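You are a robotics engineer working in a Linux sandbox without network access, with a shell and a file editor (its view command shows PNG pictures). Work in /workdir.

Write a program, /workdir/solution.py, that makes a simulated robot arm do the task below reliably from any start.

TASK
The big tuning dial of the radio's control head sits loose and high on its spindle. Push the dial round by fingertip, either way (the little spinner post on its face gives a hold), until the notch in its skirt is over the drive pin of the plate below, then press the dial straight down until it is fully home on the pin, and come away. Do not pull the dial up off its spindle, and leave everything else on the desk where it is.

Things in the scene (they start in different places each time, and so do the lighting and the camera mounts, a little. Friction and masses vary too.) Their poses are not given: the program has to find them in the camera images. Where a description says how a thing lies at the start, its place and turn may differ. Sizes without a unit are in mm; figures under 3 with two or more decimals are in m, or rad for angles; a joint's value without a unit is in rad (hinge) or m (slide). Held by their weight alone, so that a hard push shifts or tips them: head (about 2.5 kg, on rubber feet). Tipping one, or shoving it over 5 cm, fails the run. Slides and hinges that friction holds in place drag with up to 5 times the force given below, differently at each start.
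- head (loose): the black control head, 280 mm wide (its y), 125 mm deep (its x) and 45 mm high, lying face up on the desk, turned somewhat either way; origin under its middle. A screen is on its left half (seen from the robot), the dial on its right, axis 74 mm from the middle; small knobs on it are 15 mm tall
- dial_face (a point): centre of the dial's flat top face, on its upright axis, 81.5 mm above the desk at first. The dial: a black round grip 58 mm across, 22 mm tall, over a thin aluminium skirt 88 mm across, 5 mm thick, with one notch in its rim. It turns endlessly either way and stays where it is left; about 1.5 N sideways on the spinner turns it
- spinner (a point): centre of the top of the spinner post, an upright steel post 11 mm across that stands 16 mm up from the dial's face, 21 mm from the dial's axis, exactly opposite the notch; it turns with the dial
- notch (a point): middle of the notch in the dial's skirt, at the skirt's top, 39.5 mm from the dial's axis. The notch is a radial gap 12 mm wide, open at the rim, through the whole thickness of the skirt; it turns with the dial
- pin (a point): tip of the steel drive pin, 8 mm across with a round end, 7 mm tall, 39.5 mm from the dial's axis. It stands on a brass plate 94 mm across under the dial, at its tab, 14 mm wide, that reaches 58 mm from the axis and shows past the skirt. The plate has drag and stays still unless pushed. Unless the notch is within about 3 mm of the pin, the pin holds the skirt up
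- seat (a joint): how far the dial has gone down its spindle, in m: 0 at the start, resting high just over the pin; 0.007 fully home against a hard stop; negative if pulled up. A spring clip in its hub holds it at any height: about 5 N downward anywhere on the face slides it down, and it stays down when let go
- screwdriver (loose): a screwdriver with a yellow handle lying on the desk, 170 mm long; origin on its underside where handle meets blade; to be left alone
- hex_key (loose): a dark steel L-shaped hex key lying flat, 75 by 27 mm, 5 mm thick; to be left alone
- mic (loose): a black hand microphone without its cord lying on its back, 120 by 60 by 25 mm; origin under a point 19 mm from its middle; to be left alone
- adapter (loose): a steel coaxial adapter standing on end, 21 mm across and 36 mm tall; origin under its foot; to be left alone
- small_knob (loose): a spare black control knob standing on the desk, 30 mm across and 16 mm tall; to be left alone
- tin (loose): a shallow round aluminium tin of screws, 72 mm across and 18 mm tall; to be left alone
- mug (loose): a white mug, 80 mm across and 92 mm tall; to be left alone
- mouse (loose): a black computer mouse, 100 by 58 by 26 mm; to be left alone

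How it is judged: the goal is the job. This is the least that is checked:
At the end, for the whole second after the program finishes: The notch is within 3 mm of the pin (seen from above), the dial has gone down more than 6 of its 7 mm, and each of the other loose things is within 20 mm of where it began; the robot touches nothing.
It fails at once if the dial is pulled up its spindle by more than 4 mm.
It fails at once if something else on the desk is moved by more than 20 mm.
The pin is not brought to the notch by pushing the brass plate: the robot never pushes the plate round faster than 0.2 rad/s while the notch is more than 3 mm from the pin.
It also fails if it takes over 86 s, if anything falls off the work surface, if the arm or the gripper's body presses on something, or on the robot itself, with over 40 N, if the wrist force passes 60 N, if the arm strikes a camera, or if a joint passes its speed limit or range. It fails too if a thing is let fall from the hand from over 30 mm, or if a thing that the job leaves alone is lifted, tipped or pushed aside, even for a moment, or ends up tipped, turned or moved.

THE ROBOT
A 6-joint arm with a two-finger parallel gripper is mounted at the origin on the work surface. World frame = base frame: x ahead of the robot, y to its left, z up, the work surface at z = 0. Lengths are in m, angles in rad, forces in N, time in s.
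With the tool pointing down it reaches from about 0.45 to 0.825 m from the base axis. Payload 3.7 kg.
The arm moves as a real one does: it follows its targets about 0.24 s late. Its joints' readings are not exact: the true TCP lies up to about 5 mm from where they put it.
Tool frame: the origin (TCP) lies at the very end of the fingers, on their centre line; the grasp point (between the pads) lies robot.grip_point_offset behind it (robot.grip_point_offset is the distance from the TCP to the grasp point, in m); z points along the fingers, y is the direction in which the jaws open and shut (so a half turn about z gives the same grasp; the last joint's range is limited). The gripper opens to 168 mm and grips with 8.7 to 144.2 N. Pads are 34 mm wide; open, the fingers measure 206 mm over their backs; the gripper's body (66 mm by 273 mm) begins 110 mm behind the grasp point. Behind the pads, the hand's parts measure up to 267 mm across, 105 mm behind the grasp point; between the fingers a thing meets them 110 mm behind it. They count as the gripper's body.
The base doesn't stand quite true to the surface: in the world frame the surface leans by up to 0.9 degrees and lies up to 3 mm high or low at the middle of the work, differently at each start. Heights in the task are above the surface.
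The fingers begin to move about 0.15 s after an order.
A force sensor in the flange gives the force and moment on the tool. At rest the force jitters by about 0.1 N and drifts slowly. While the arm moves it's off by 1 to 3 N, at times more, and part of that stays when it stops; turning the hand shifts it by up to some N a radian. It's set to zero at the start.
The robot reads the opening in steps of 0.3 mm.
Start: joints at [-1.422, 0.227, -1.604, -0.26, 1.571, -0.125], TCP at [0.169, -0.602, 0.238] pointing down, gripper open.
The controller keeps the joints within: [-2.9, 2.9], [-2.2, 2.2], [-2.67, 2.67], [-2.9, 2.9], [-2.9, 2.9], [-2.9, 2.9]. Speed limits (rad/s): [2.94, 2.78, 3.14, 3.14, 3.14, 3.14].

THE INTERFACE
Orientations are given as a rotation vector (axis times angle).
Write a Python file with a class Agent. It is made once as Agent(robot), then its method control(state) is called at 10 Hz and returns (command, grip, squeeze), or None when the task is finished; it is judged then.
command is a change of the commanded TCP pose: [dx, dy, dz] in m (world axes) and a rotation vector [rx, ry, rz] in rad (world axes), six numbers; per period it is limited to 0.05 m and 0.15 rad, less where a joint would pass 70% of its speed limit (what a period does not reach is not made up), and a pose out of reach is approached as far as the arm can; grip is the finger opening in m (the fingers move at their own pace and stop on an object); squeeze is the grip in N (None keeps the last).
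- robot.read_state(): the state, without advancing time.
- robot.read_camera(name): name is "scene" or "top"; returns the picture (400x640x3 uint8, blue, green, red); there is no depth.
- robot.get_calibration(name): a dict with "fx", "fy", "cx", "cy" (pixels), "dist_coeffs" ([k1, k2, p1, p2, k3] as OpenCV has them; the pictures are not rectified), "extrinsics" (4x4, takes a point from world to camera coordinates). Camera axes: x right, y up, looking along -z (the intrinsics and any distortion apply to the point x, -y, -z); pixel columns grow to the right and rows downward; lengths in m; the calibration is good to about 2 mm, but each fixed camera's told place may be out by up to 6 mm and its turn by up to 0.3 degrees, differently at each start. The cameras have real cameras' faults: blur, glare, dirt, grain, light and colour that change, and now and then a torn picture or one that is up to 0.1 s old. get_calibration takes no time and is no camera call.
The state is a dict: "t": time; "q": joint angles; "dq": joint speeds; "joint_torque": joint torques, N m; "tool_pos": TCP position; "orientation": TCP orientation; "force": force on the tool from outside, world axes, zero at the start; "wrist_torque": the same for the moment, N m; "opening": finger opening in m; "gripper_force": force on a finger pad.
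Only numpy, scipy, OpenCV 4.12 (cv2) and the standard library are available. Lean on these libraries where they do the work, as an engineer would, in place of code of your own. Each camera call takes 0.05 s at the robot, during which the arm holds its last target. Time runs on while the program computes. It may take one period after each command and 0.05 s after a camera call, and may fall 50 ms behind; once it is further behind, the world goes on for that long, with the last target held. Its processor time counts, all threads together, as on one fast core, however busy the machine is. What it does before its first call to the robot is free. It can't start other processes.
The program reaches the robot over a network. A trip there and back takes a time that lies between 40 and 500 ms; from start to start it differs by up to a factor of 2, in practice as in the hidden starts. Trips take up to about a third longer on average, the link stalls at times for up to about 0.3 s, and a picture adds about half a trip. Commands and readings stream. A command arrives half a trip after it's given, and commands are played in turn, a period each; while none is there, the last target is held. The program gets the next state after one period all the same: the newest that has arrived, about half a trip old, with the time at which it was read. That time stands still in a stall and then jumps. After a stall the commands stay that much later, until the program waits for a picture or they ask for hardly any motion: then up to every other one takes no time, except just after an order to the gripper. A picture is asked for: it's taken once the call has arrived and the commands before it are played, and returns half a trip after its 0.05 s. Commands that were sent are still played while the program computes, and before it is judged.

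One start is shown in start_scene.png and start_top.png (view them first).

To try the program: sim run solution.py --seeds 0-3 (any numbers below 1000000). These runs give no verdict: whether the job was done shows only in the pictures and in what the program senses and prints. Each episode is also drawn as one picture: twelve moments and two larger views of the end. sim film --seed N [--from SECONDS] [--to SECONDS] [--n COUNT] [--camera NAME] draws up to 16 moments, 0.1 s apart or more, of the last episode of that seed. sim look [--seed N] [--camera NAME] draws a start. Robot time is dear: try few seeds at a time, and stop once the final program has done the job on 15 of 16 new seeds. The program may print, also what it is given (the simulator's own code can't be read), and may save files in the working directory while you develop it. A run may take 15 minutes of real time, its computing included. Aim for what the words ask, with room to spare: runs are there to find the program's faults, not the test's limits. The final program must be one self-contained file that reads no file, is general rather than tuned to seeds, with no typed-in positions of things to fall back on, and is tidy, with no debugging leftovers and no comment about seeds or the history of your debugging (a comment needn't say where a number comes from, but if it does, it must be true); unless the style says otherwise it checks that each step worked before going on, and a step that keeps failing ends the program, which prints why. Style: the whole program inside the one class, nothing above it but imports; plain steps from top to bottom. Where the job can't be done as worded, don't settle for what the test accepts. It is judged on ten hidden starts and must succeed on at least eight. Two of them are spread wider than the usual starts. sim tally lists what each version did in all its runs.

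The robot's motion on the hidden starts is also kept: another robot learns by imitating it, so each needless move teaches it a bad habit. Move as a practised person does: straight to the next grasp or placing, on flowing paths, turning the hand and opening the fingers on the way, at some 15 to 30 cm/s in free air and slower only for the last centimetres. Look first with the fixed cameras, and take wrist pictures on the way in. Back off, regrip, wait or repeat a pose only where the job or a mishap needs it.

View /workdir/start_scene.png

View /workdir/start_top.png

```bash
cd /workdir; ls -la; sim --help; sim run --help; nproc; python3 -V
```

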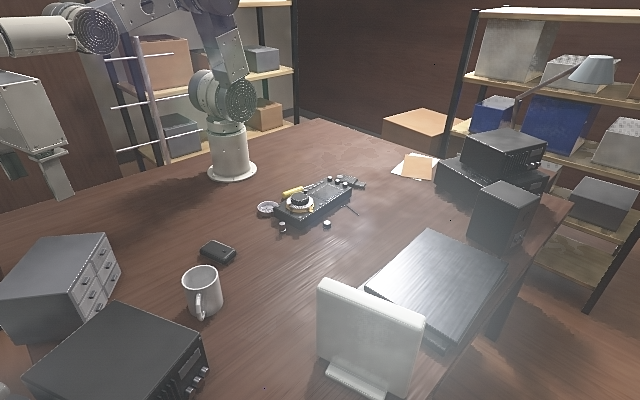

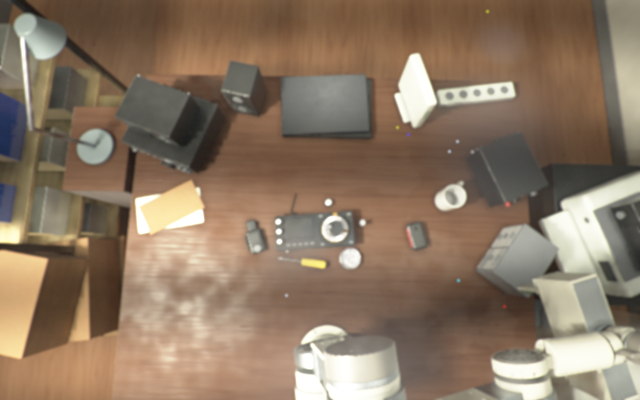

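```text
total 644
drwxr-xr-x  3 agent agent   4096 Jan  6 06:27 .
drwxr-xr-x 23 root  root    4096 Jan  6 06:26 ..
drwxr-xr-x  2 agent agent   4096 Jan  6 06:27 pics
-rw-r--r--  1 agent agent 351696 Jan  1  1970 start_scene.png
-rw-r--r--  1 agent agent 291823 Jan  1  1970 start_top.png
usage: sim [-h] {run,look,film,tally} ...

positional arguments:
  {run,look,film,tally}

options:
  -h, --help            show this help message and exit
usage: sim run [-h] [--seeds SEEDS] [--film] program

positional arguments:
  program

options:
  -h, --help     show this help message and exit
  --seeds SEEDS
  --film
4
Python 3.13.15
```

```bash
cd /workdir; sim look --help; sim film --help; ls pics; mkdir -p data; cat > cap.py <<'E'
import numpy as np, pickle, time, os
class Agent:
    def __init__(s, robot):
        s.r=robot
        d={'cal':{n:robot.get_calibration(n) for n in('scene','top')},'scene':[],'top':[]}
        print(robot.read_state(), robot.grip_point_offset, [a for a in dir(robot) if a[0]!='_'])
        for i in range(6):
            for n in('scene','top'):
                d[n].append(robot.read_camera(n))
        print(robot.read_state()['t'])
        print(d['cal'])
        k=len(os.listdir('/workdir/data'))
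        pickle.dump(d,open('/workdir/data/c%d_%d.pkl'%(k,int(d['top'][0].sum())%100000),'wb'))
    def control(s,st): return None
E
sim run cap.py --seeds 0-1; ls data pics
```

```text
usage: sim look [-h] [--seed SEED] [--camera CAMERA]

options:
  -h, --help       show this help message and exit
  --seed SEED
  --camera CAMERA
usage: sim film [-h] [--seed SEED] [--from START] [--to STOP] [--n N]
                [--camera CAMERA]

options:
  -h, --help       show this help message and exit
  --seed SEED
  --from START
  --to STOP
  --n N
  --camera CAMERA
seed 0: ran (7.71 s)
  peaks (forces smoothed over 0.04 s; joint_speed as a share of its limit): {'wrist_N': 0.04, 'joint_speed': 0.0}
  printed:
    {'t': 0.0, 'q': array([-1.42210195,  0.22722539, -1.60494937, -0.25952909,  1.57080147,
           -0.12511019]), 'dq': array([ 0.00073977, -0.00015631, -0.0008699 ,  0.00020638, -0.00059761,
            0.00036144]), 'joint_torque': array([-1.24818601e-01, -4.45045894e+01,  3.36285936e+01, -8.78537875e+00,
           -1.30759622e-02,  4.64604351e-03]), 'tool_pos': array([ 0.16893772, -0.60124008,  0.2375888 ]), 'orientation': array([-2.50279456e+00,  1.89670216e+00,  2.07168611e-03]), 'force': array([0., 0., 0.]), 'wrist_torque': array([-3.20908995e-05, -4.51529208e-04,  2.73134714e-04]), 'gripper_force': 0.0, 'opening': 0.168112} 0.0115 ['IKError', 'get_calibration', 'grip_point_offset', 'read_camera', 'read_state']
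    6.225
    {'scene': {'fx': 341.5, 'fy': 341.5, 'cx': 317.25, 'cy': 204.75, 'dist_coeffs': array([0.05, 0.  , 0.  , 0.  , 0.  ]), 'extrinsics': array([[ 0.68965946,  0.72408733,  0.00820783, -0.34112871],
           [-0.39258337,  0.36434494,  0.84447087,  0.12585869],
           [ 0.60848018, -0.58561958,  0.53553858, -1.42883735],
           [ 0.        ,  0.        ,  0.        ,  1.        ]])}, 'top': {'fx': 335.14285714285717, 'fy': 335.14285714285717, 'cx': 330.92857142857144, 'cy': 207.21428571428572, 'dist_coeffs': array([-0.0305,  0.    ,  0.    ,  0.    ,  0.    ]), 'extrinsics': array([[-0.00732158, -0.99995238, -0.00645168, -0.01318028],
           [ 0.98926223, -0.00818479,  0.14592206, -0.51556114],
           [-0.14596792, -0.00531402,  0.98927505, -1.15375719],
           [ 0.        ,  0.        ,  0.        ,  1.        ]])}}
seed 1: ran (7.77 s)
  peaks (forces smoothed over 0.04 s; joint_speed as a share of its limit): {'wrist_N': 0.03, 'joint_speed': 0.0}
  printed:
    {'t': 0.0, 'q': array([-1.42210624,  0.22662536, -1.60495633, -0.25953169,  1.5707966 ,
           -0.12509745]), 'dq': array([-0.00023199,  0.00011602, -0.001075  ,  0.00022955,  0.0010296 ,
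            0.00054874]), 'joint_torque': array([ 5.69503449e-01, -4.98561761e+01,  3.35693692e+01, -8.76423120e+00,
            4.58854478e-02,  1.09657868e-02]), 'tool_pos': array([ 0.16893973, -0.60128172,  0.23795743]), 'orientation': array([-2.50311319e+00,  1.89697720e+00,  1.40811332e-03]), 'force': array([0., 0., 0.]), 'wrist_torque': array([0.00523348, 0.00348879, 0.00197203]), 'gripper_force': 0.0, 'opening': 0.168112} 0.0115 ['IKError', 'get_calibration', 'grip_point_offset', 'read_camera', 'read_state']
    6.3
    {'scene': {'fx': 341.5, 'fy': 341.5, 'cx': 317.25, 'cy': 204.75, 'dist_coeffs': array([0.05, 0.  , 0.  , 0.  , 0.  ]), 'extrinsics': array([[ 7.02090813e-01,  7.12086563e-01, -1.10347637e-03,
            -3.53312219e-01],
           [-3.57078055e-01,  3.53405532e-01,  8.64638533e-01,
             1.11262879e-01],
           [ 6.16087455e-01, -6.06660743e-01,  5.02393262e-01,
            -1.42291806e+00],
           [ 0.00000000e+00,  0.00000000e+00,  0.00000000e+00,
             1.00000000e+00]])}, 'top': {'fx': 335.14285714285717, 'fy': 335.14285714285717, 'cx': 330.92857142857144, 'cy': 207.21428571428572, 'dist_coeffs': array([-0.0305,  0.    ,  0.    ,  0.    ,  0.    ]), 'extrinsics': array([[-1.99959076e-02, -9.99796244e-01, -2.76285933e-03,
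             8.41310332e-03],
           [ 9.89563932e-01, -2.01855291e-02,  1.42673646e-01,
            -5.12032191e-01],
           [-1.42700345e-01,  1.18863102e-04,  9.89765931e-01,
            -1.17591197e+00],
           [ 0.00000000e+00,  0.00000000e+00,  0.00000000e+00,
             1.00000000e+00]])}}
2 run
data:
c0_97678.pkl
c1_19590.pkl

pics:
```

```bash
cd /workdir; sim look --seed 2; sim look --seed 2 --camera top; ls -la . pics; cat > v.py <<'E'
import pickle,glob,cv2,numpy as np
def proj(c,P):
    E=c['extrinsics'];p=(np.atleast_2d(P)@E[:3,:3].T+E[:3,3])*[1,-1,-1]
    K=np.array([[c['fx'],0,c['cx']],[0,c['fy'],c['cy']],[0,0,1]])
    return cv2.projectPoints(p,np.zeros(3),np.zeros(3),K,c['dist_coeffs'])[0][:,0]
rows=[]
for f in sorted(glob.glob('data/c*.pkl')):
    d=pickle.load(open(f,'rb'));r=[]
    for n in('top','scene'):
        c=d['cal'][n];print(np.linalg.inv(c['extrinsics'])[:3,3])
        u,v=proj(c,[.56,-.05,.06])[0].astype(int)
        for im in (d[n][0],np.mean(d[n],0).astype(np.uint8)):
            r.append(cv2.resize(im[v-40:v+40,u-40:u+40],None,fx=6,fy=6,interpolation=cv2.INTER_CUBIC))
    rows.append(np.hstack(r))
cv2.imwrite('v.png',np.vstack(rows))
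E
python3 v.py
```

View /workdir/v.png

```text
picture: /workdir/pics/look_1.png
picture: /workdir/pics/look_2.png
.:
total 652
drwxr-xr-x  4 agent agent   4096 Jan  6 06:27 .
drwxr-xr-x 23 root  root    4096 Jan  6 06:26 ..
-rw-r--r--  1 agent agent    634 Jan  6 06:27 cap.py
drwxr-xr-x  2 agent agent   4096 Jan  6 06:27 data
drwxr-xr-x  2 agent agent   4096 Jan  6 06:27 pics
-rw-r--r--  1 agent agent 351696 Jan  1  1970 start_scene.png
-rw-r--r--  1 agent agent 291823 Jan  1  1970 start_top.png

pics:
total 684
drwxr-xr-x 2 agent agent   4096 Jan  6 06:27 .
drwxr-xr-x 4 agent agent   4096 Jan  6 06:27 ..
-rw-r--r-- 1 agent agent 349178 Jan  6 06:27 look_1.png
-rw-r--r-- 1 agent agent 339223 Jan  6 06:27 look_2.png
[ 0.34151713 -0.02353051  1.21652992]
[ 1.15409188 -0.63560413  0.66171346]
[ 0.33905377 -0.00178448  1.23695435]
[ 1.16442876 -0.65096056  0.6182724 ]
```

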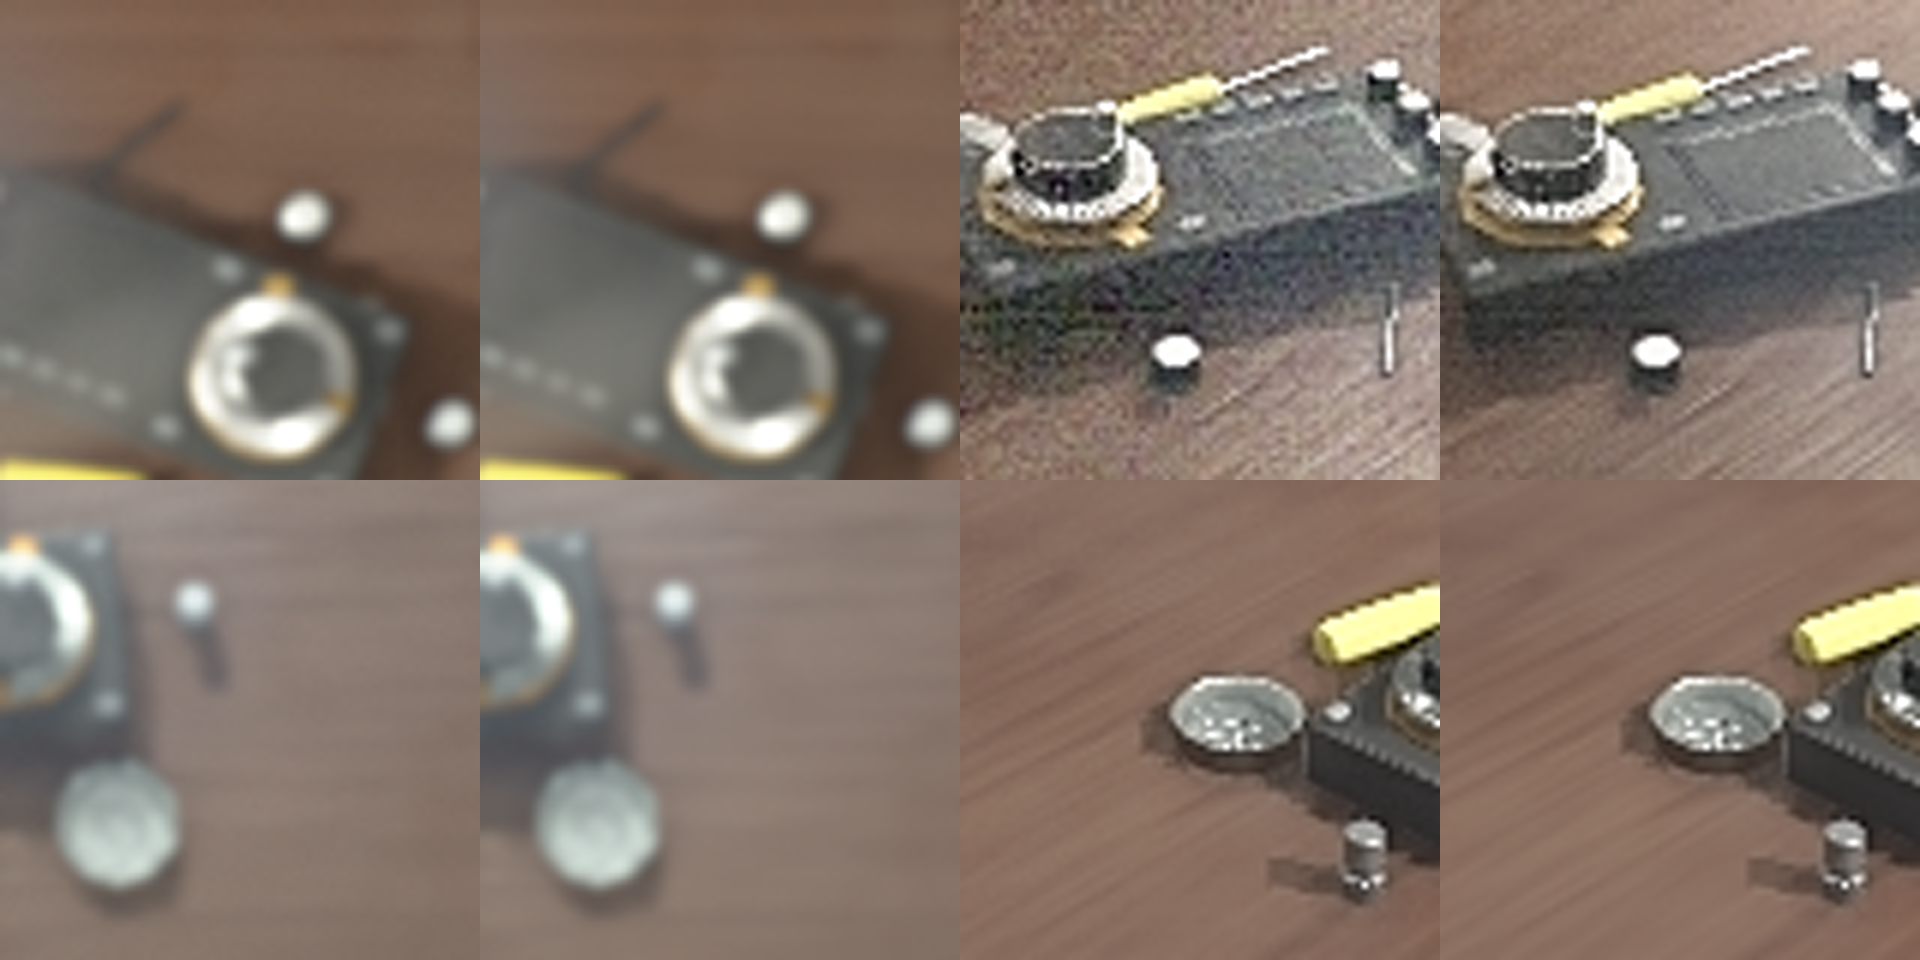

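```bash
cd /workdir; mkdir -p looks; time for s in $(seq 0 39); do for c in top scene; do p=$(sim look --seed $s --camera $c | awk '{print $2}'); mv $p looks/${c}_$s.png; done; done; python3 - <<'E'
import cv2,numpy as np
ims=[cv2.imread(f'looks/top_{s}.png') for s in range(40)]
print(ims[0].shape)
t=[cv2.resize(i[150:310,230:430],None,fx=1.25,fy=1.25) for i in ims]
cv2.imwrite('v.png',np.vstack([np.hstack(t[i*8:i*8+8]) for i in range(5)]))
E
```

View /workdir/v.png

```text
(400, 640, 3)

real	2m6.799s
user	0m2.909s
sys	0m0.800s
```

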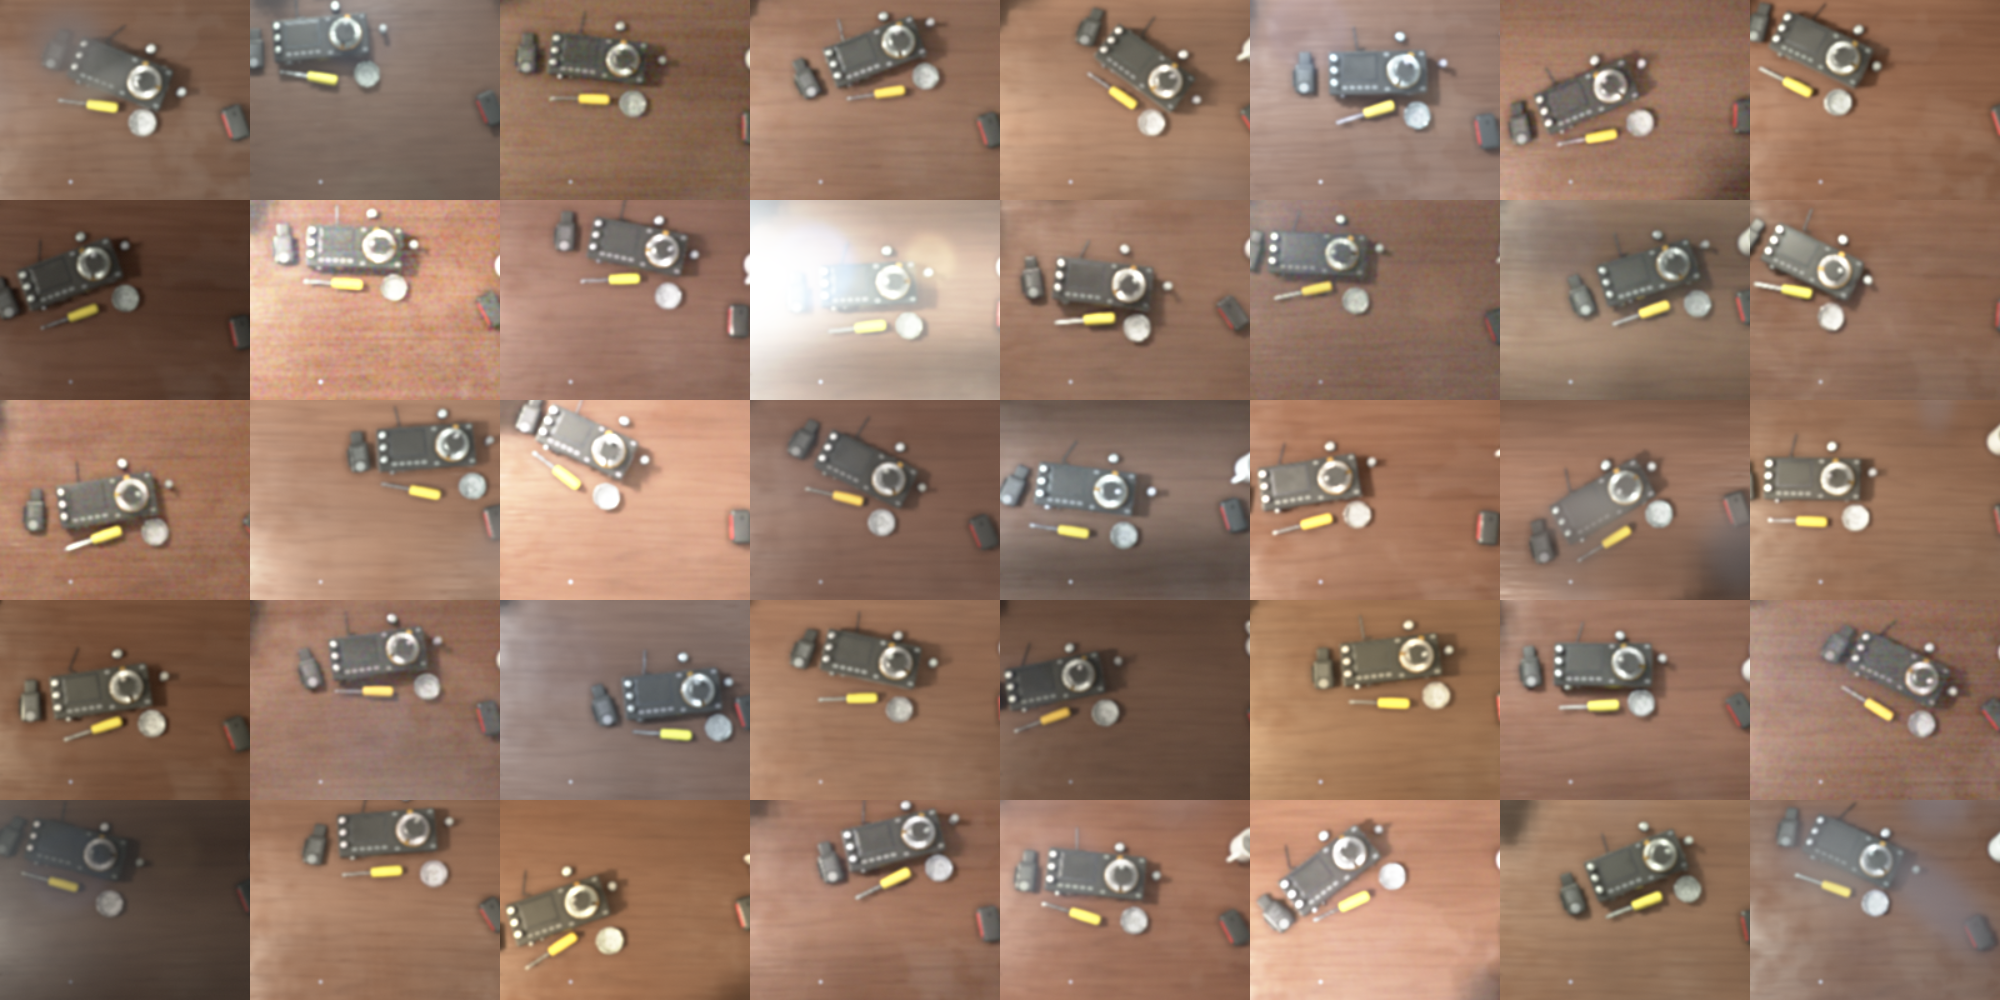

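```bash
cd /workdir; cat > cal.py <<'E'
import json
class Agent:
    def __init__(s, robot):
        print('CAL',json.dumps({n:{k:(v.tolist() if hasattr(v,'tolist') else v) for k,v in robot.get_calibration(n).items()} for n in('scene','top')}))
    def control(s,st): return None
E
sim run cal.py --seeds 0-23 > cal.log; tail -5 cal.log | cut -c1-300; sim tally
```

```text
seed 23: ran (1.3 s)
  peaks (forces smoothed over 0.04 s; joint_speed as a share of its limit): {'wrist_N': 0.03, 'joint_speed': 0.0}
  printed:
    CAL {"scene": {"fx": 341.5, "fy": 341.5, "cx": 317.25, "cy": 204.75, "dist_coeffs": [0.05, 0.0, 0.0, 0.0, 0.0], "extrinsics": [[0.6580598180113174, 0.7527028984115596, 0.019890264999466545, -0.30698180082084947], [-0.4031275523230086, 0.3298822557588789, 0.8536192792419192, 0.11492348520628712],
24 run
version 1, cap.py: 2 runs, on seeds 0-1; peak wrist force 0 N, highest fall 0 mm, largest shift of a thing to be left alone 0 mm
version 2, cal.py: 24 runs, on seeds 0-23; peak wrist force 0 N, highest fall 0 mm, largest shift of a thing to be left alone 0 mm
The program as it stands hasn't run.
```

```bash
cd /workdir; cat > lib.py <<'E'
import json,cv2,numpy as np
CAL=[{n:{k:np.array(v) for k,v in c.items()} for n,c in json.loads(l.split('CAL')[1]).items()} for l in open('cal.log') if 'CAL' in l]
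def img(n,s): return cv2.imread(f'looks/{n}_{s}.png')
def proj(c,P):
    P=np.asarray(P,float);E=c['extrinsics'];p=(P@E[:3,:3].T+E[:3,3])*[1,-1,-1]
    x=p[...,:2]/p[...,2:];x=x*(1+c['dist_coeffs'][0]*(x**2).sum(-1,keepdims=True))
    return x*[c['fx'],c['fy']]+[c['cx'],c['cy']]
def ortho(im,c,ctr,z,half,res):
    g=np.arange(-half,half+1e-9,res)
    X,Y=np.meshgrid(ctr[0]-g,ctr[1]-g,indexing='ij')
    uv=proj(c,np.dstack([X,Y,np.full_like(X,z)])).astype(np.float32)
    return cv2.remap(im,uv[...,0],uv[...,1],cv2.INTER_CUBIC)
def find(s):
    o=ortho(img('top',s),CAL[s]['top'],(.6,0),.06,.3,.002)
    g=o.astype(np.float32).mean(2)
    r=np.hypot(*np.mgrid[-30:31,-30:31])*2
    T=cv2.GaussianBlur(((r>29)&(r<44)).astype(np.float32),(0,0),1.5)
    m=cv2.matchTemplate(g,T,cv2.TM_CCOEFF_NORMED);_,v,_,l=cv2.minMaxLoc(m)
    return np.array([.9-(l[1]+30)*.002,.3-(l[0]+30)*.002]),v
E
python3 - <<'E'
from lib import *
T=[];S=[]
for s in range(24):
    c,v=find(s);print(s,c,v)
    T.append(ortho(img('top',s),CAL[s]['top'],c,.06,.075,.0005))
    u,w=proj(CAL[s]['scene'],[*c,.065]).round().astype(int)
    S.append(cv2.resize(img('scene',s)[w-25:w+25,u-25:u+25],(301,301),interpolation=cv2.INTER_CUBIC))
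for k in range(2):
  cv2.imwrite(f'v{k}.png',np.vstack([np.hstack(A[i*6:i*6+6]) for i in range(2*k,2*k+2) for A in (T,S)]))
E
```

View /workdir/v0.png

View /workdir/v1.png

```text
0 [ 0.484 -0.066] 0.7633355855941772
1 [0.626 0.086] 0.743571400642395
2 [ 0.552 -0.002] 0.7311317324638367
3 [ 0.582 -0.05 ] 0.737326979637146
4 [ 0.488 -0.106] 0.7908374667167664
5 [ 0.504 -0.09 ] 0.7527357339859009
6 [0.476 0.028] 0.7826955914497375
7 [0.546 0.106] 0.7818238735198975
8 [0.53  0.072] 0.7868121266365051
9 [ 0.596 -0.018] 0.7275949716567993
10 [ 0.554 -0.12 ] 0.768392026424408
11 [ 0.478 -0.04 ] 0.669925332069397
12 [ 0.474 -0.018] 0.8059572577476501
13 [0.564 0.098] 0.7647923231124878
14 [ 0.516 -0.142] 0.7500497102737427
15 [0.5   0.132] 0.7850842475891113
16 [ 0.456 -0.01 ] 0.7935643196105957
17 [ 0.578 -0.198] 0.7687404751777649
18 [0.55 0.06] 0.7249436974525452
19 [ 0.5   -0.048] 0.824423611164093
20 [0.442 0.022] 0.7685989737510681
21 [0.514 0.1  ] 0.7701820135116577
22 [0.462 0.01 ] 0.7263806462287903
23 [0.472 0.104] 0.8249915838241577
```

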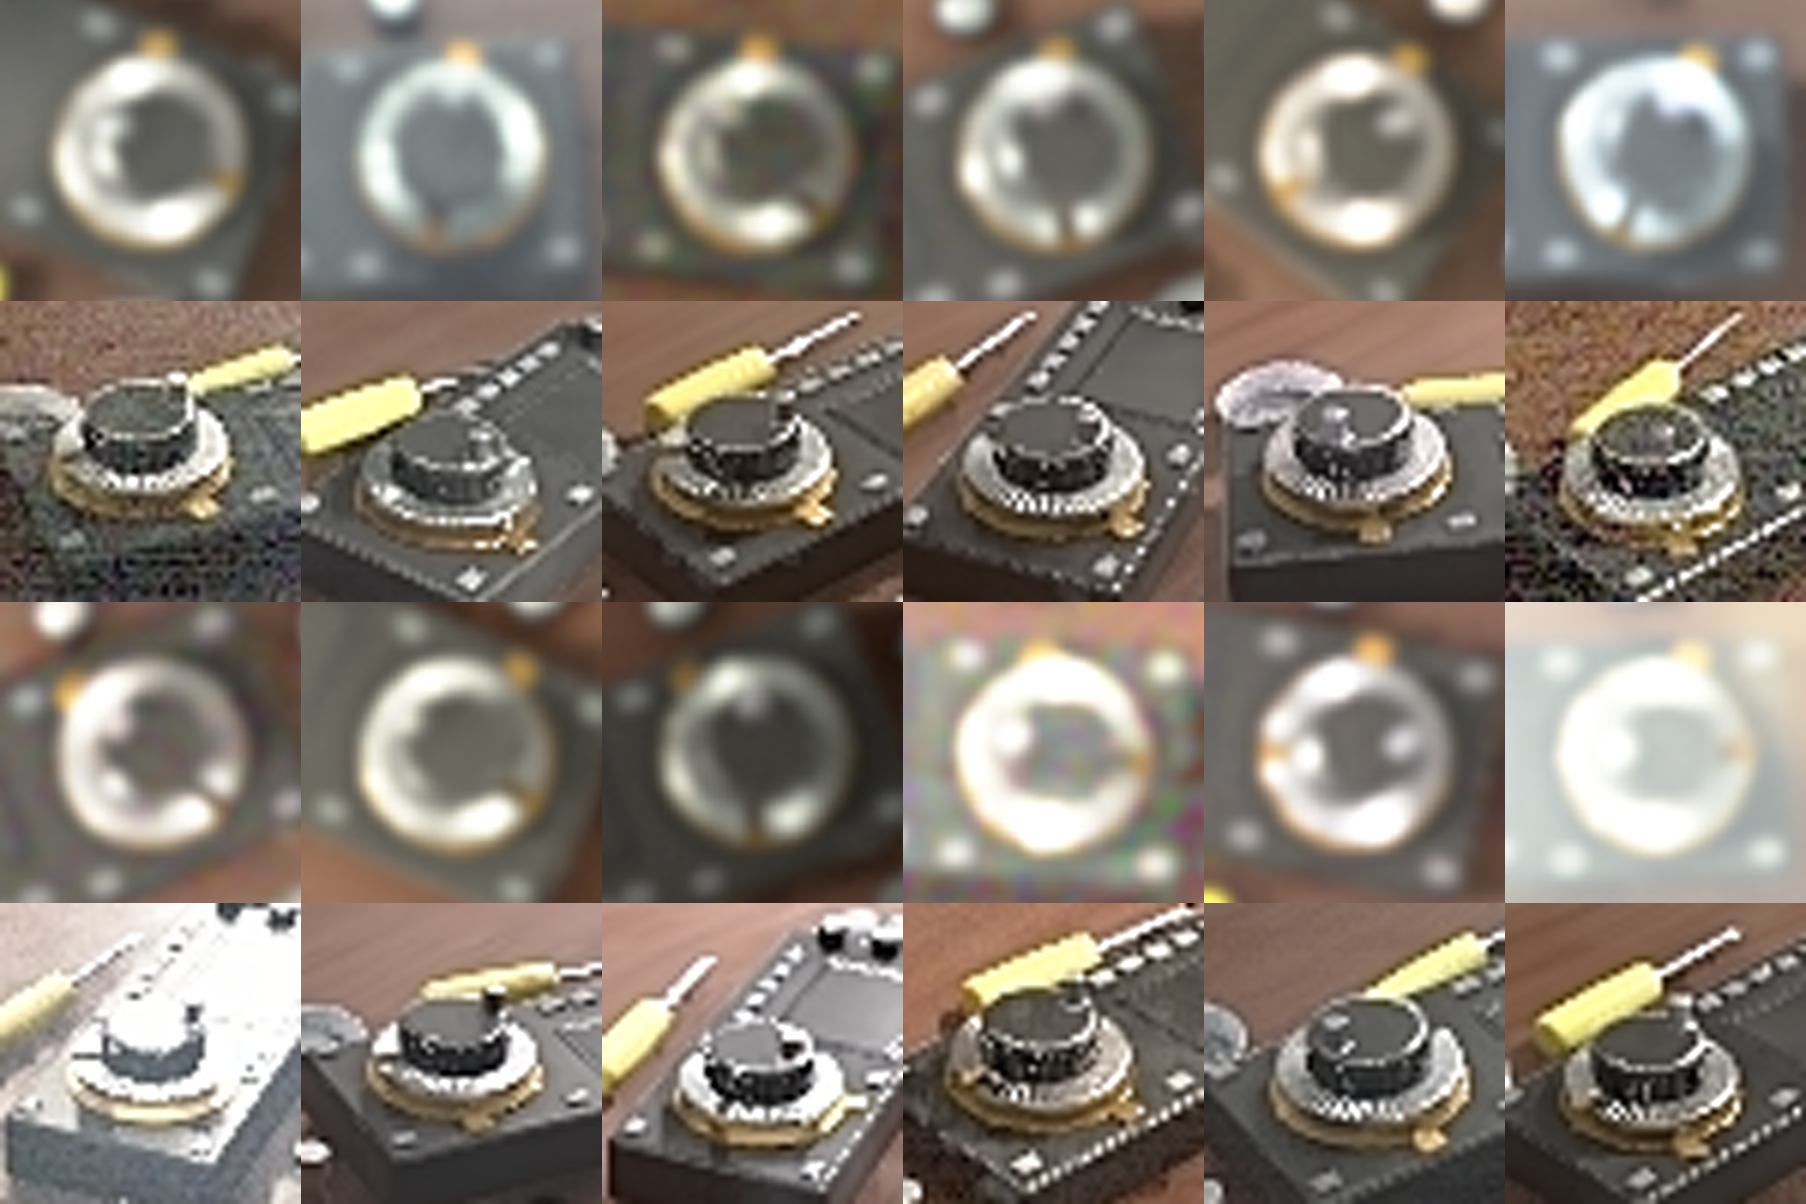

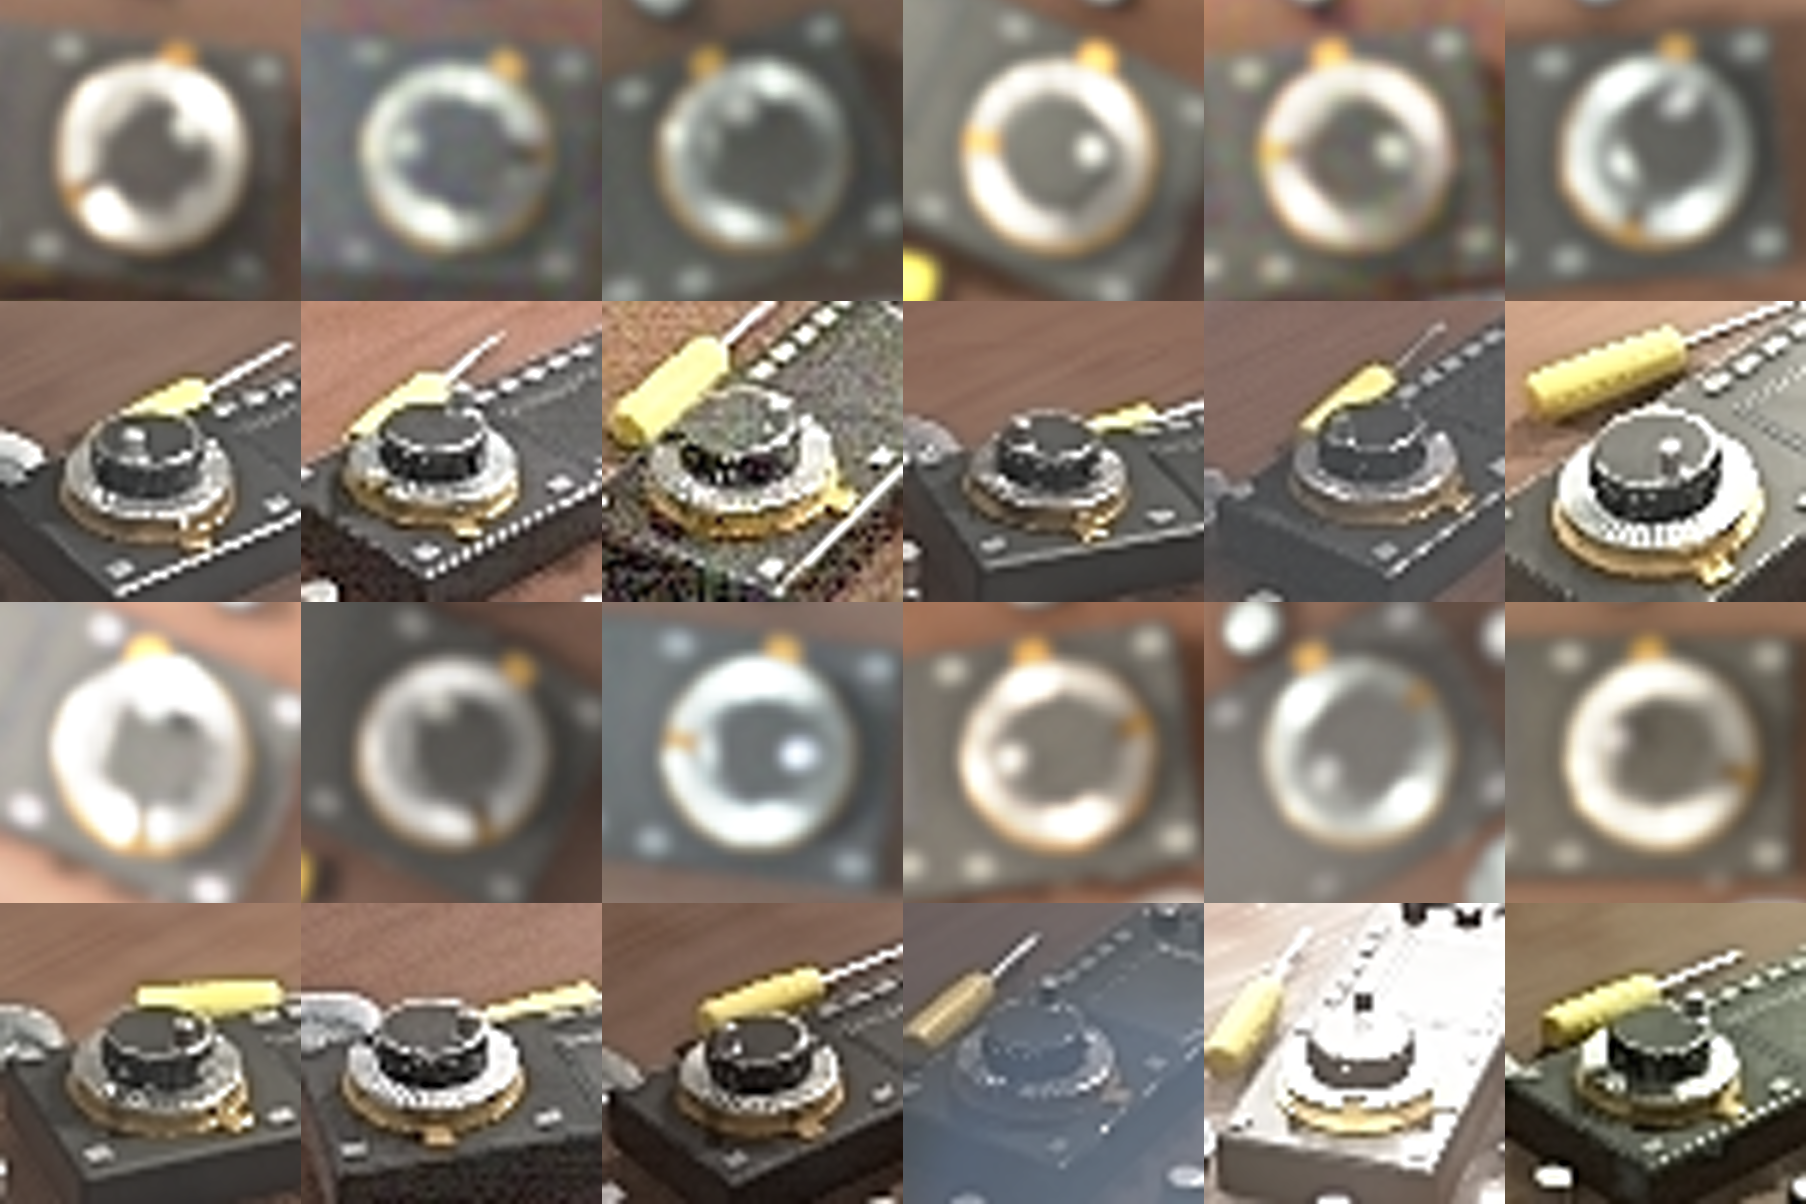

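```bash
cd /workdir; cat > fit.py <<'E'
import os
os.environ['OPENBLAS_NUM_THREADS']='1'
from lib import *
from scipy.optimize import least_squares
import time,sys
cv2.setNumThreads(1)
RES=.0016;HALF=.0704;ZS=.0595
def fit(im,cal,c0,gamma=1.,NF=4,wl=1.):
    eye=np.linalg.inv(cal['extrinsics'])[:3,3]
    g=np.arange(-44,45)*RES
    X,Y=np.meshgrid(c0[0]-g,c0[1]-g,indexing='ij');G=X+1j*Y;E=eye[0]+1j*eye[1]
    im=(im.astype(np.float32)/255)**gamma
    uv=proj(cal,np.dstack([X,Y,np.full_like(X,ZS)])).astype(np.float32)
    o=cv2.remap(im,uv[...,0],uv[...,1],cv2.INTER_CUBIC)
    c0=c0[0]+1j*c0[1]
    at=lambda z:(E+(G-E)*(eye[2]-z)/(eye[2]-ZS))
    soft=lambda d:np.clip(.5+d/RES,0,1).astype(np.float32)
    keep=(abs(G-c0)<.066)[::2,::2]
    M=np.array([[wl/3**.5]*3,[2**-.5,0,-2**-.5],[6**-.5,-2*6**-.5,6**-.5]])
    data=o[::2,::2][keep]@M.T
    def layers(p):
        c=c0+(p[0]+1j*p[1])*1e-3;tab,notch,yaw=np.exp(1j*p[2:5])
        h=(at(.045)-c)/yaw;t=(at(.047)-c)/tab;s=(at(ZS)-c)/notch;f=(at(.0815)-c)/notch;sp=(at(.0975)-c)/notch
        u=s*notch/(abs(s)+1e-9);waves=[w for k in range(1,NF+1) for w in((u**k).real,(u**k).imag)]
        gap=soft(.006-abs(s.imag))*soft(s.real-.033)
        sk=soft(.044-abs(s))
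        stack=[(soft(np.minimum(.0625-abs(h.real),h.imag+.066)),[h.real*20,h.imag*20]),
          (soft(.047-abs(t)),[]),
          (soft(.007-abs(t.imag))*soft(.058-t.real)*soft(t.real-.044),[]),
          (sk*(1-gap),waves),(sk*gap,[]),
          (np.maximum(soft(.029-abs(f)),soft(.029-abs(s))),waves),(soft(.025-abs(f)),[]),
          (soft(.0055-abs(sp+.021)),[])]
        free=np.ones(G.shape,np.float32);L=[]
        for m,ex in stack[::-1]:
            v=m*free;free=free-v;L+=[v]+[v*e for e in ex]
        L.append(free)
        L=cv2.GaussianBlur(np.dstack(L).astype(np.float32),(19,19),p[5])
        return L[::2,::2][keep].astype(float)
    def res(p):
        A=layers(p);co=np.linalg.solve(A.T@A+1e-3*np.eye(A.shape[1]),A.T@data)
        return (data-A@co).ravel()
    # initial
    a=np.radians(np.arange(0,360,2.));d=np.exp(1j*a)
    def ring(I,r,z):
        w=c0+np.outer(r,d);P=np.dstack([w.real,w.imag,np.full(w.shape,z)]);uv=proj(cal,P).astype(np.float32)
        return cv2.remap(I,uv[...,0],uv[...,1],cv2.INTER_LINEAR).mean(0)
    from scipy.ndimage import gaussian_filter1d as gf
    peak=lambda v:gf(v,2,mode='wrap')-gf(v,7,mode='wrap')
    yel=(im[...,2]+im[...,1])/2-im[...,0]
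    ts=peak(ring(yel,[.049,.052,.055],.047))
    ns=peak(ring(yel-im[...,0]*.5,[.036,.039,.042],ZS))+.25*np.roll(peak(ring(im.mean(2),[.019,.021],.0975)),90)
    t0=a[ts.argmax()];n0=a[ns.argmax()]
    def margin(v):
        k=v.argmax();return np.roll(v,-k)[12:-12].max()/v[k]
    y0=min(np.radians(np.arange(-60,61,15)),key=lambda y:(res(np.array([0,0,t0,n0,y,2.3]))**2).sum())
    p0=np.array([0,0,t0,n0,y0,2.3])
    sc=np.array([1,1,.03,.03,.1,.3])
    r=least_squares(lambda x:res(p0+(x-1)*sc),np.ones(6),diff_step=.05,ftol=1e-4,xtol=1e-2,max_nfev=12)
    p=p0+(r.x-1)*sc
    mod=o[::2,::2].copy();mod[keep]-=r.fun.reshape(-1,3)@np.linalg.inv(M.T)
    sd=np.sqrt(np.diag(np.linalg.inv(r.jac.T@r.jac)))*r.fun.std()*sc
    return p,p0,r.fun.std(),(margin(ts),margin(ns)),o[::2,::2],mod,sd
if __name__=='__main__':
  T=[]
  for s in range(24):
    c,v=find(s);out=[]
    for gm,wl in((1,1),(2.2,1),(1,.3),(2.2,.3)):
        t=time.time();p,p0,e,mg,o,mod,sd=fit(img('top',s),CAL[s]['top'],c,gm,wl=wl);out.append('%5.1f %5.1f %6.1f %6.1f s%.1f|'%(p[0],p[1],*np.degrees(p[2:4]),p[5]))
        if (gm,wl)==(1,1): T.append(cv2.resize(np.clip(np.vstack([o,mod,(o-mod)*3+.5]),0,1)*255,None,fx=3.6,fy=3.6,interpolation=cv2.INTER_CUBIC));h='%2d %s %s e%.3f %.2fs'%(s,np.degrees(p0[2:4]).round(),np.round(mg,2),e,time.time()-t)
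    print(h,*out)
  cv2.imwrite('v.png',np.vstack([np.hstack(T[i*12:i*12+12]) for i in range(2)]))
E
python3 fit.py
```

View /workdir/v.png

```text
 0 [356. 248.] [0.19 0.23] e0.042 0.28s   2.2  -0.8  356.3  263.1 s2.7|   1.6  -0.3  356.0  261.0 s2.3|   1.2  -0.5  355.8  249.4 s2.7|   1.3  -0.2  355.7  262.6 s2.3|
 1 [354. 168.] [0.09 0.24] e0.031 0.24s  -1.0   0.2  353.8  167.5 s3.1|  -1.2   0.1  354.2  168.9 s2.5|  -1.1   0.2  354.2  166.9 s2.8|  -0.8   0.2  354.2  167.3 s2.5|
 2 [356. 228.] [0.28 0.29] e0.043 0.16s  -0.3  -1.0  357.9  224.7 s3.1|  -1.1  -0.3  357.6  224.9 s2.6|  -0.9  -1.1  357.5  224.9 s3.2|  -1.0  -0.5  357.3  224.1 s2.6|
 3 [358. 190.] [0.08 0.28] e0.051 0.15s   0.8  -0.3  358.8  189.1 s3.1|  -1.2   0.9  357.8  191.3 s3.1|  -0.2   0.0  357.3  189.9 s3.1|  -0.8   0.6  357.2  190.9 s2.8|
 4 [328. 120.] [0.08 0.23] e0.044 0.19s   1.8  -2.5  329.9  118.9 s2.8|   1.2  -2.2  329.9  120.0 s2.4|   1.1  -2.3  330.0  120.2 s2.8|   0.9  -2.0  330.2  119.9 s2.3|
 5 [334. 158.] [0.06 0.3 ] e0.050 0.16s   1.4  -0.0  334.0  159.3 s3.0|   1.2   0.4  333.6  159.9 s2.7|   0.6   0.1  334.0  158.7 s3.1|   1.0   0.4  333.8  159.3 s2.7|
 6 [ 54. 232.] [0.11 0.24] e0.048 0.17s   0.2   0.5   52.9  233.4 s2.9|  -0.1   0.4   53.0  233.9 s2.5|  -0.1   0.4   52.3  233.4 s2.7|  -0.2   0.3   52.7  233.8 s2.4|
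 7 [322. 240.] [0.2  0.26] e0.044 0.14s   0.6   0.3  322.7  240.3 s3.3|  -0.6   0.4  323.8  240.9 s2.8|  -0.5  -0.5  323.3  240.3 s3.4|  -0.6   0.3  323.2  240.6 s2.7|
 8 [ 40. 182.] [0.09 0.25] e0.034 0.16s   1.2  -0.1   42.0  184.0 s3.1|  -0.2   0.3   39.8  186.9 s2.6|   0.7  -0.2   41.5  183.9 s3.0|  -0.3   0.4   40.3  186.9 s2.6|
 9 [ 12. 264.] [0.48 0.2 ] e0.054 0.21s   0.2  -0.2    5.9  265.8 s3.7|   0.1   0.0    5.9  267.8 s3.5|  -1.4  -0.0    7.3  266.2 s3.9|  -1.0   0.2    7.2  266.9 s3.5|
10 [348.  90.] [0.11 0.13] e0.050 0.19s   1.8  -1.7  349.9   87.7 s2.7|   1.6  -1.6  350.0   89.0 s2.3|   1.0  -1.3  349.4   89.7 s2.8|   0.9  -1.1  349.5   89.7 s2.4|
11 [338. 272.] [0.26 0.21] e0.028 0.18s  -0.2  -0.6  339.5  275.2 s3.3|  -0.1  -0.6  339.7  275.6 s3.2|  -0.6  -0.7  339.9  273.2 s3.6|  -0.3  -0.5  339.7  272.9 s3.4|
12 [344. 120.] [0.13 0.13] e0.051 0.18s  -0.3  -0.4  344.5  117.5 s3.2|  -0.5   0.0  344.4  117.5 s3.0|  -0.9  -0.1  344.2  117.0 s3.3|  -0.6   0.1  344.0  117.7 s2.8|
13 [328. 268.] [0.13 0.24] e0.031 0.17s  -1.5  -1.1  331.1  269.5 s2.8|  -1.6  -0.9  330.9  270.0 s2.2|  -1.7  -1.5  330.9  269.6 s3.0|  -1.5  -1.0  330.6  271.1 s2.3|
14 [ 24. 210.] [0.19 0.27] e0.034 0.25s  -0.3  -1.5   26.5  225.7 s2.7|  -0.9   0.1   24.9  220.4 s2.4|  -1.4  -0.4   24.7  212.8 s3.0|  -1.2  -0.2   24.7  218.8 s2.4|
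15 [338.  82.] [0.14 0.12] e0.042 0.22s  -0.8  -1.3  338.3   78.8 s3.0|  -1.2  -1.5  338.8   79.7 s2.8|  -1.1  -1.9  339.3   80.9 s3.4|  -0.7  -1.3  338.6   81.3 s2.7|
16 [14. 90.] [0.17 0.11] e0.039 0.23s  -1.1   0.1   13.9   84.4 s3.3|  -1.4   0.1   13.7   87.5 s2.9|  -1.4   0.2   13.6   88.4 s3.0|  -1.2   0.4   13.5   88.7 s2.5|
17 [346. 164.] [0.08 0.2 ] e0.049 0.22s   2.4  -2.7  348.6  161.8 s2.7|   1.1  -1.3  347.4  162.3 s2.3|   1.1  -1.4  347.8  162.1 s2.9|   1.1  -1.3  347.8  162.2 s2.3|
18 [ 10. 174.] [0.16 0.27] e0.060 0.28s  -2.0  -0.3    2.1  170.2 s6.0|  -2.8  -1.1    3.7  167.5 s6.3|  -1.6  -0.1    2.9  173.9 s4.8|  -0.8   0.6    2.3  174.4 s4.4|
19 [322. 204.] [0.06 0.15] e0.031 0.10s   1.2  -0.2  321.4  204.1 s2.8|   0.4   0.3  321.8  204.2 s2.5|   1.0  -0.4  321.3  204.0 s2.8|   0.6   0.2  321.5  204.0 s2.5|
20 [344.  80.] [0.07 0.16] e0.046 0.13s   1.0  -2.3  345.4   77.9 s2.8|   0.7  -2.1  345.3   78.6 s2.5|   0.9  -2.4  345.6   80.2 s2.8|   0.8  -2.3  345.5   80.4 s2.5|
21 [ 12. 288.] [0.21 0.3 ] e0.041 0.19s   0.2  -0.1   13.6  292.6 s2.5|  -0.1   0.0   13.6  292.6 s2.2|  -0.4  -0.7   13.6  290.0 s2.7|  -0.3  -0.0   13.1  290.9 s2.2|
22 [ 24. 312.] [0.21 0.21] e0.030 0.16s   0.9  -0.7   25.7  315.7 s2.2|   0.6  -0.6   25.5  315.5 s2.1|   1.2  -1.0   26.0  312.6 s2.5|   0.9  -0.7   25.8  314.0 s2.2|
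23 [  6. 256.] [0.21 0.18] e0.039 0.21s  -0.1  -0.7    5.7  254.8 s2.6|  -0.5  -0.8    6.0  256.3 s2.3|  -0.3  -1.1    6.6  255.6 s2.6|  -0.5  -0.8    6.2  256.5 s2.1|
[ WARN:0@18.588] global loadsave.cpp:1063 imwrite_ Unsupported depth image for selected encoder is fallbacked to CV_8U.
```

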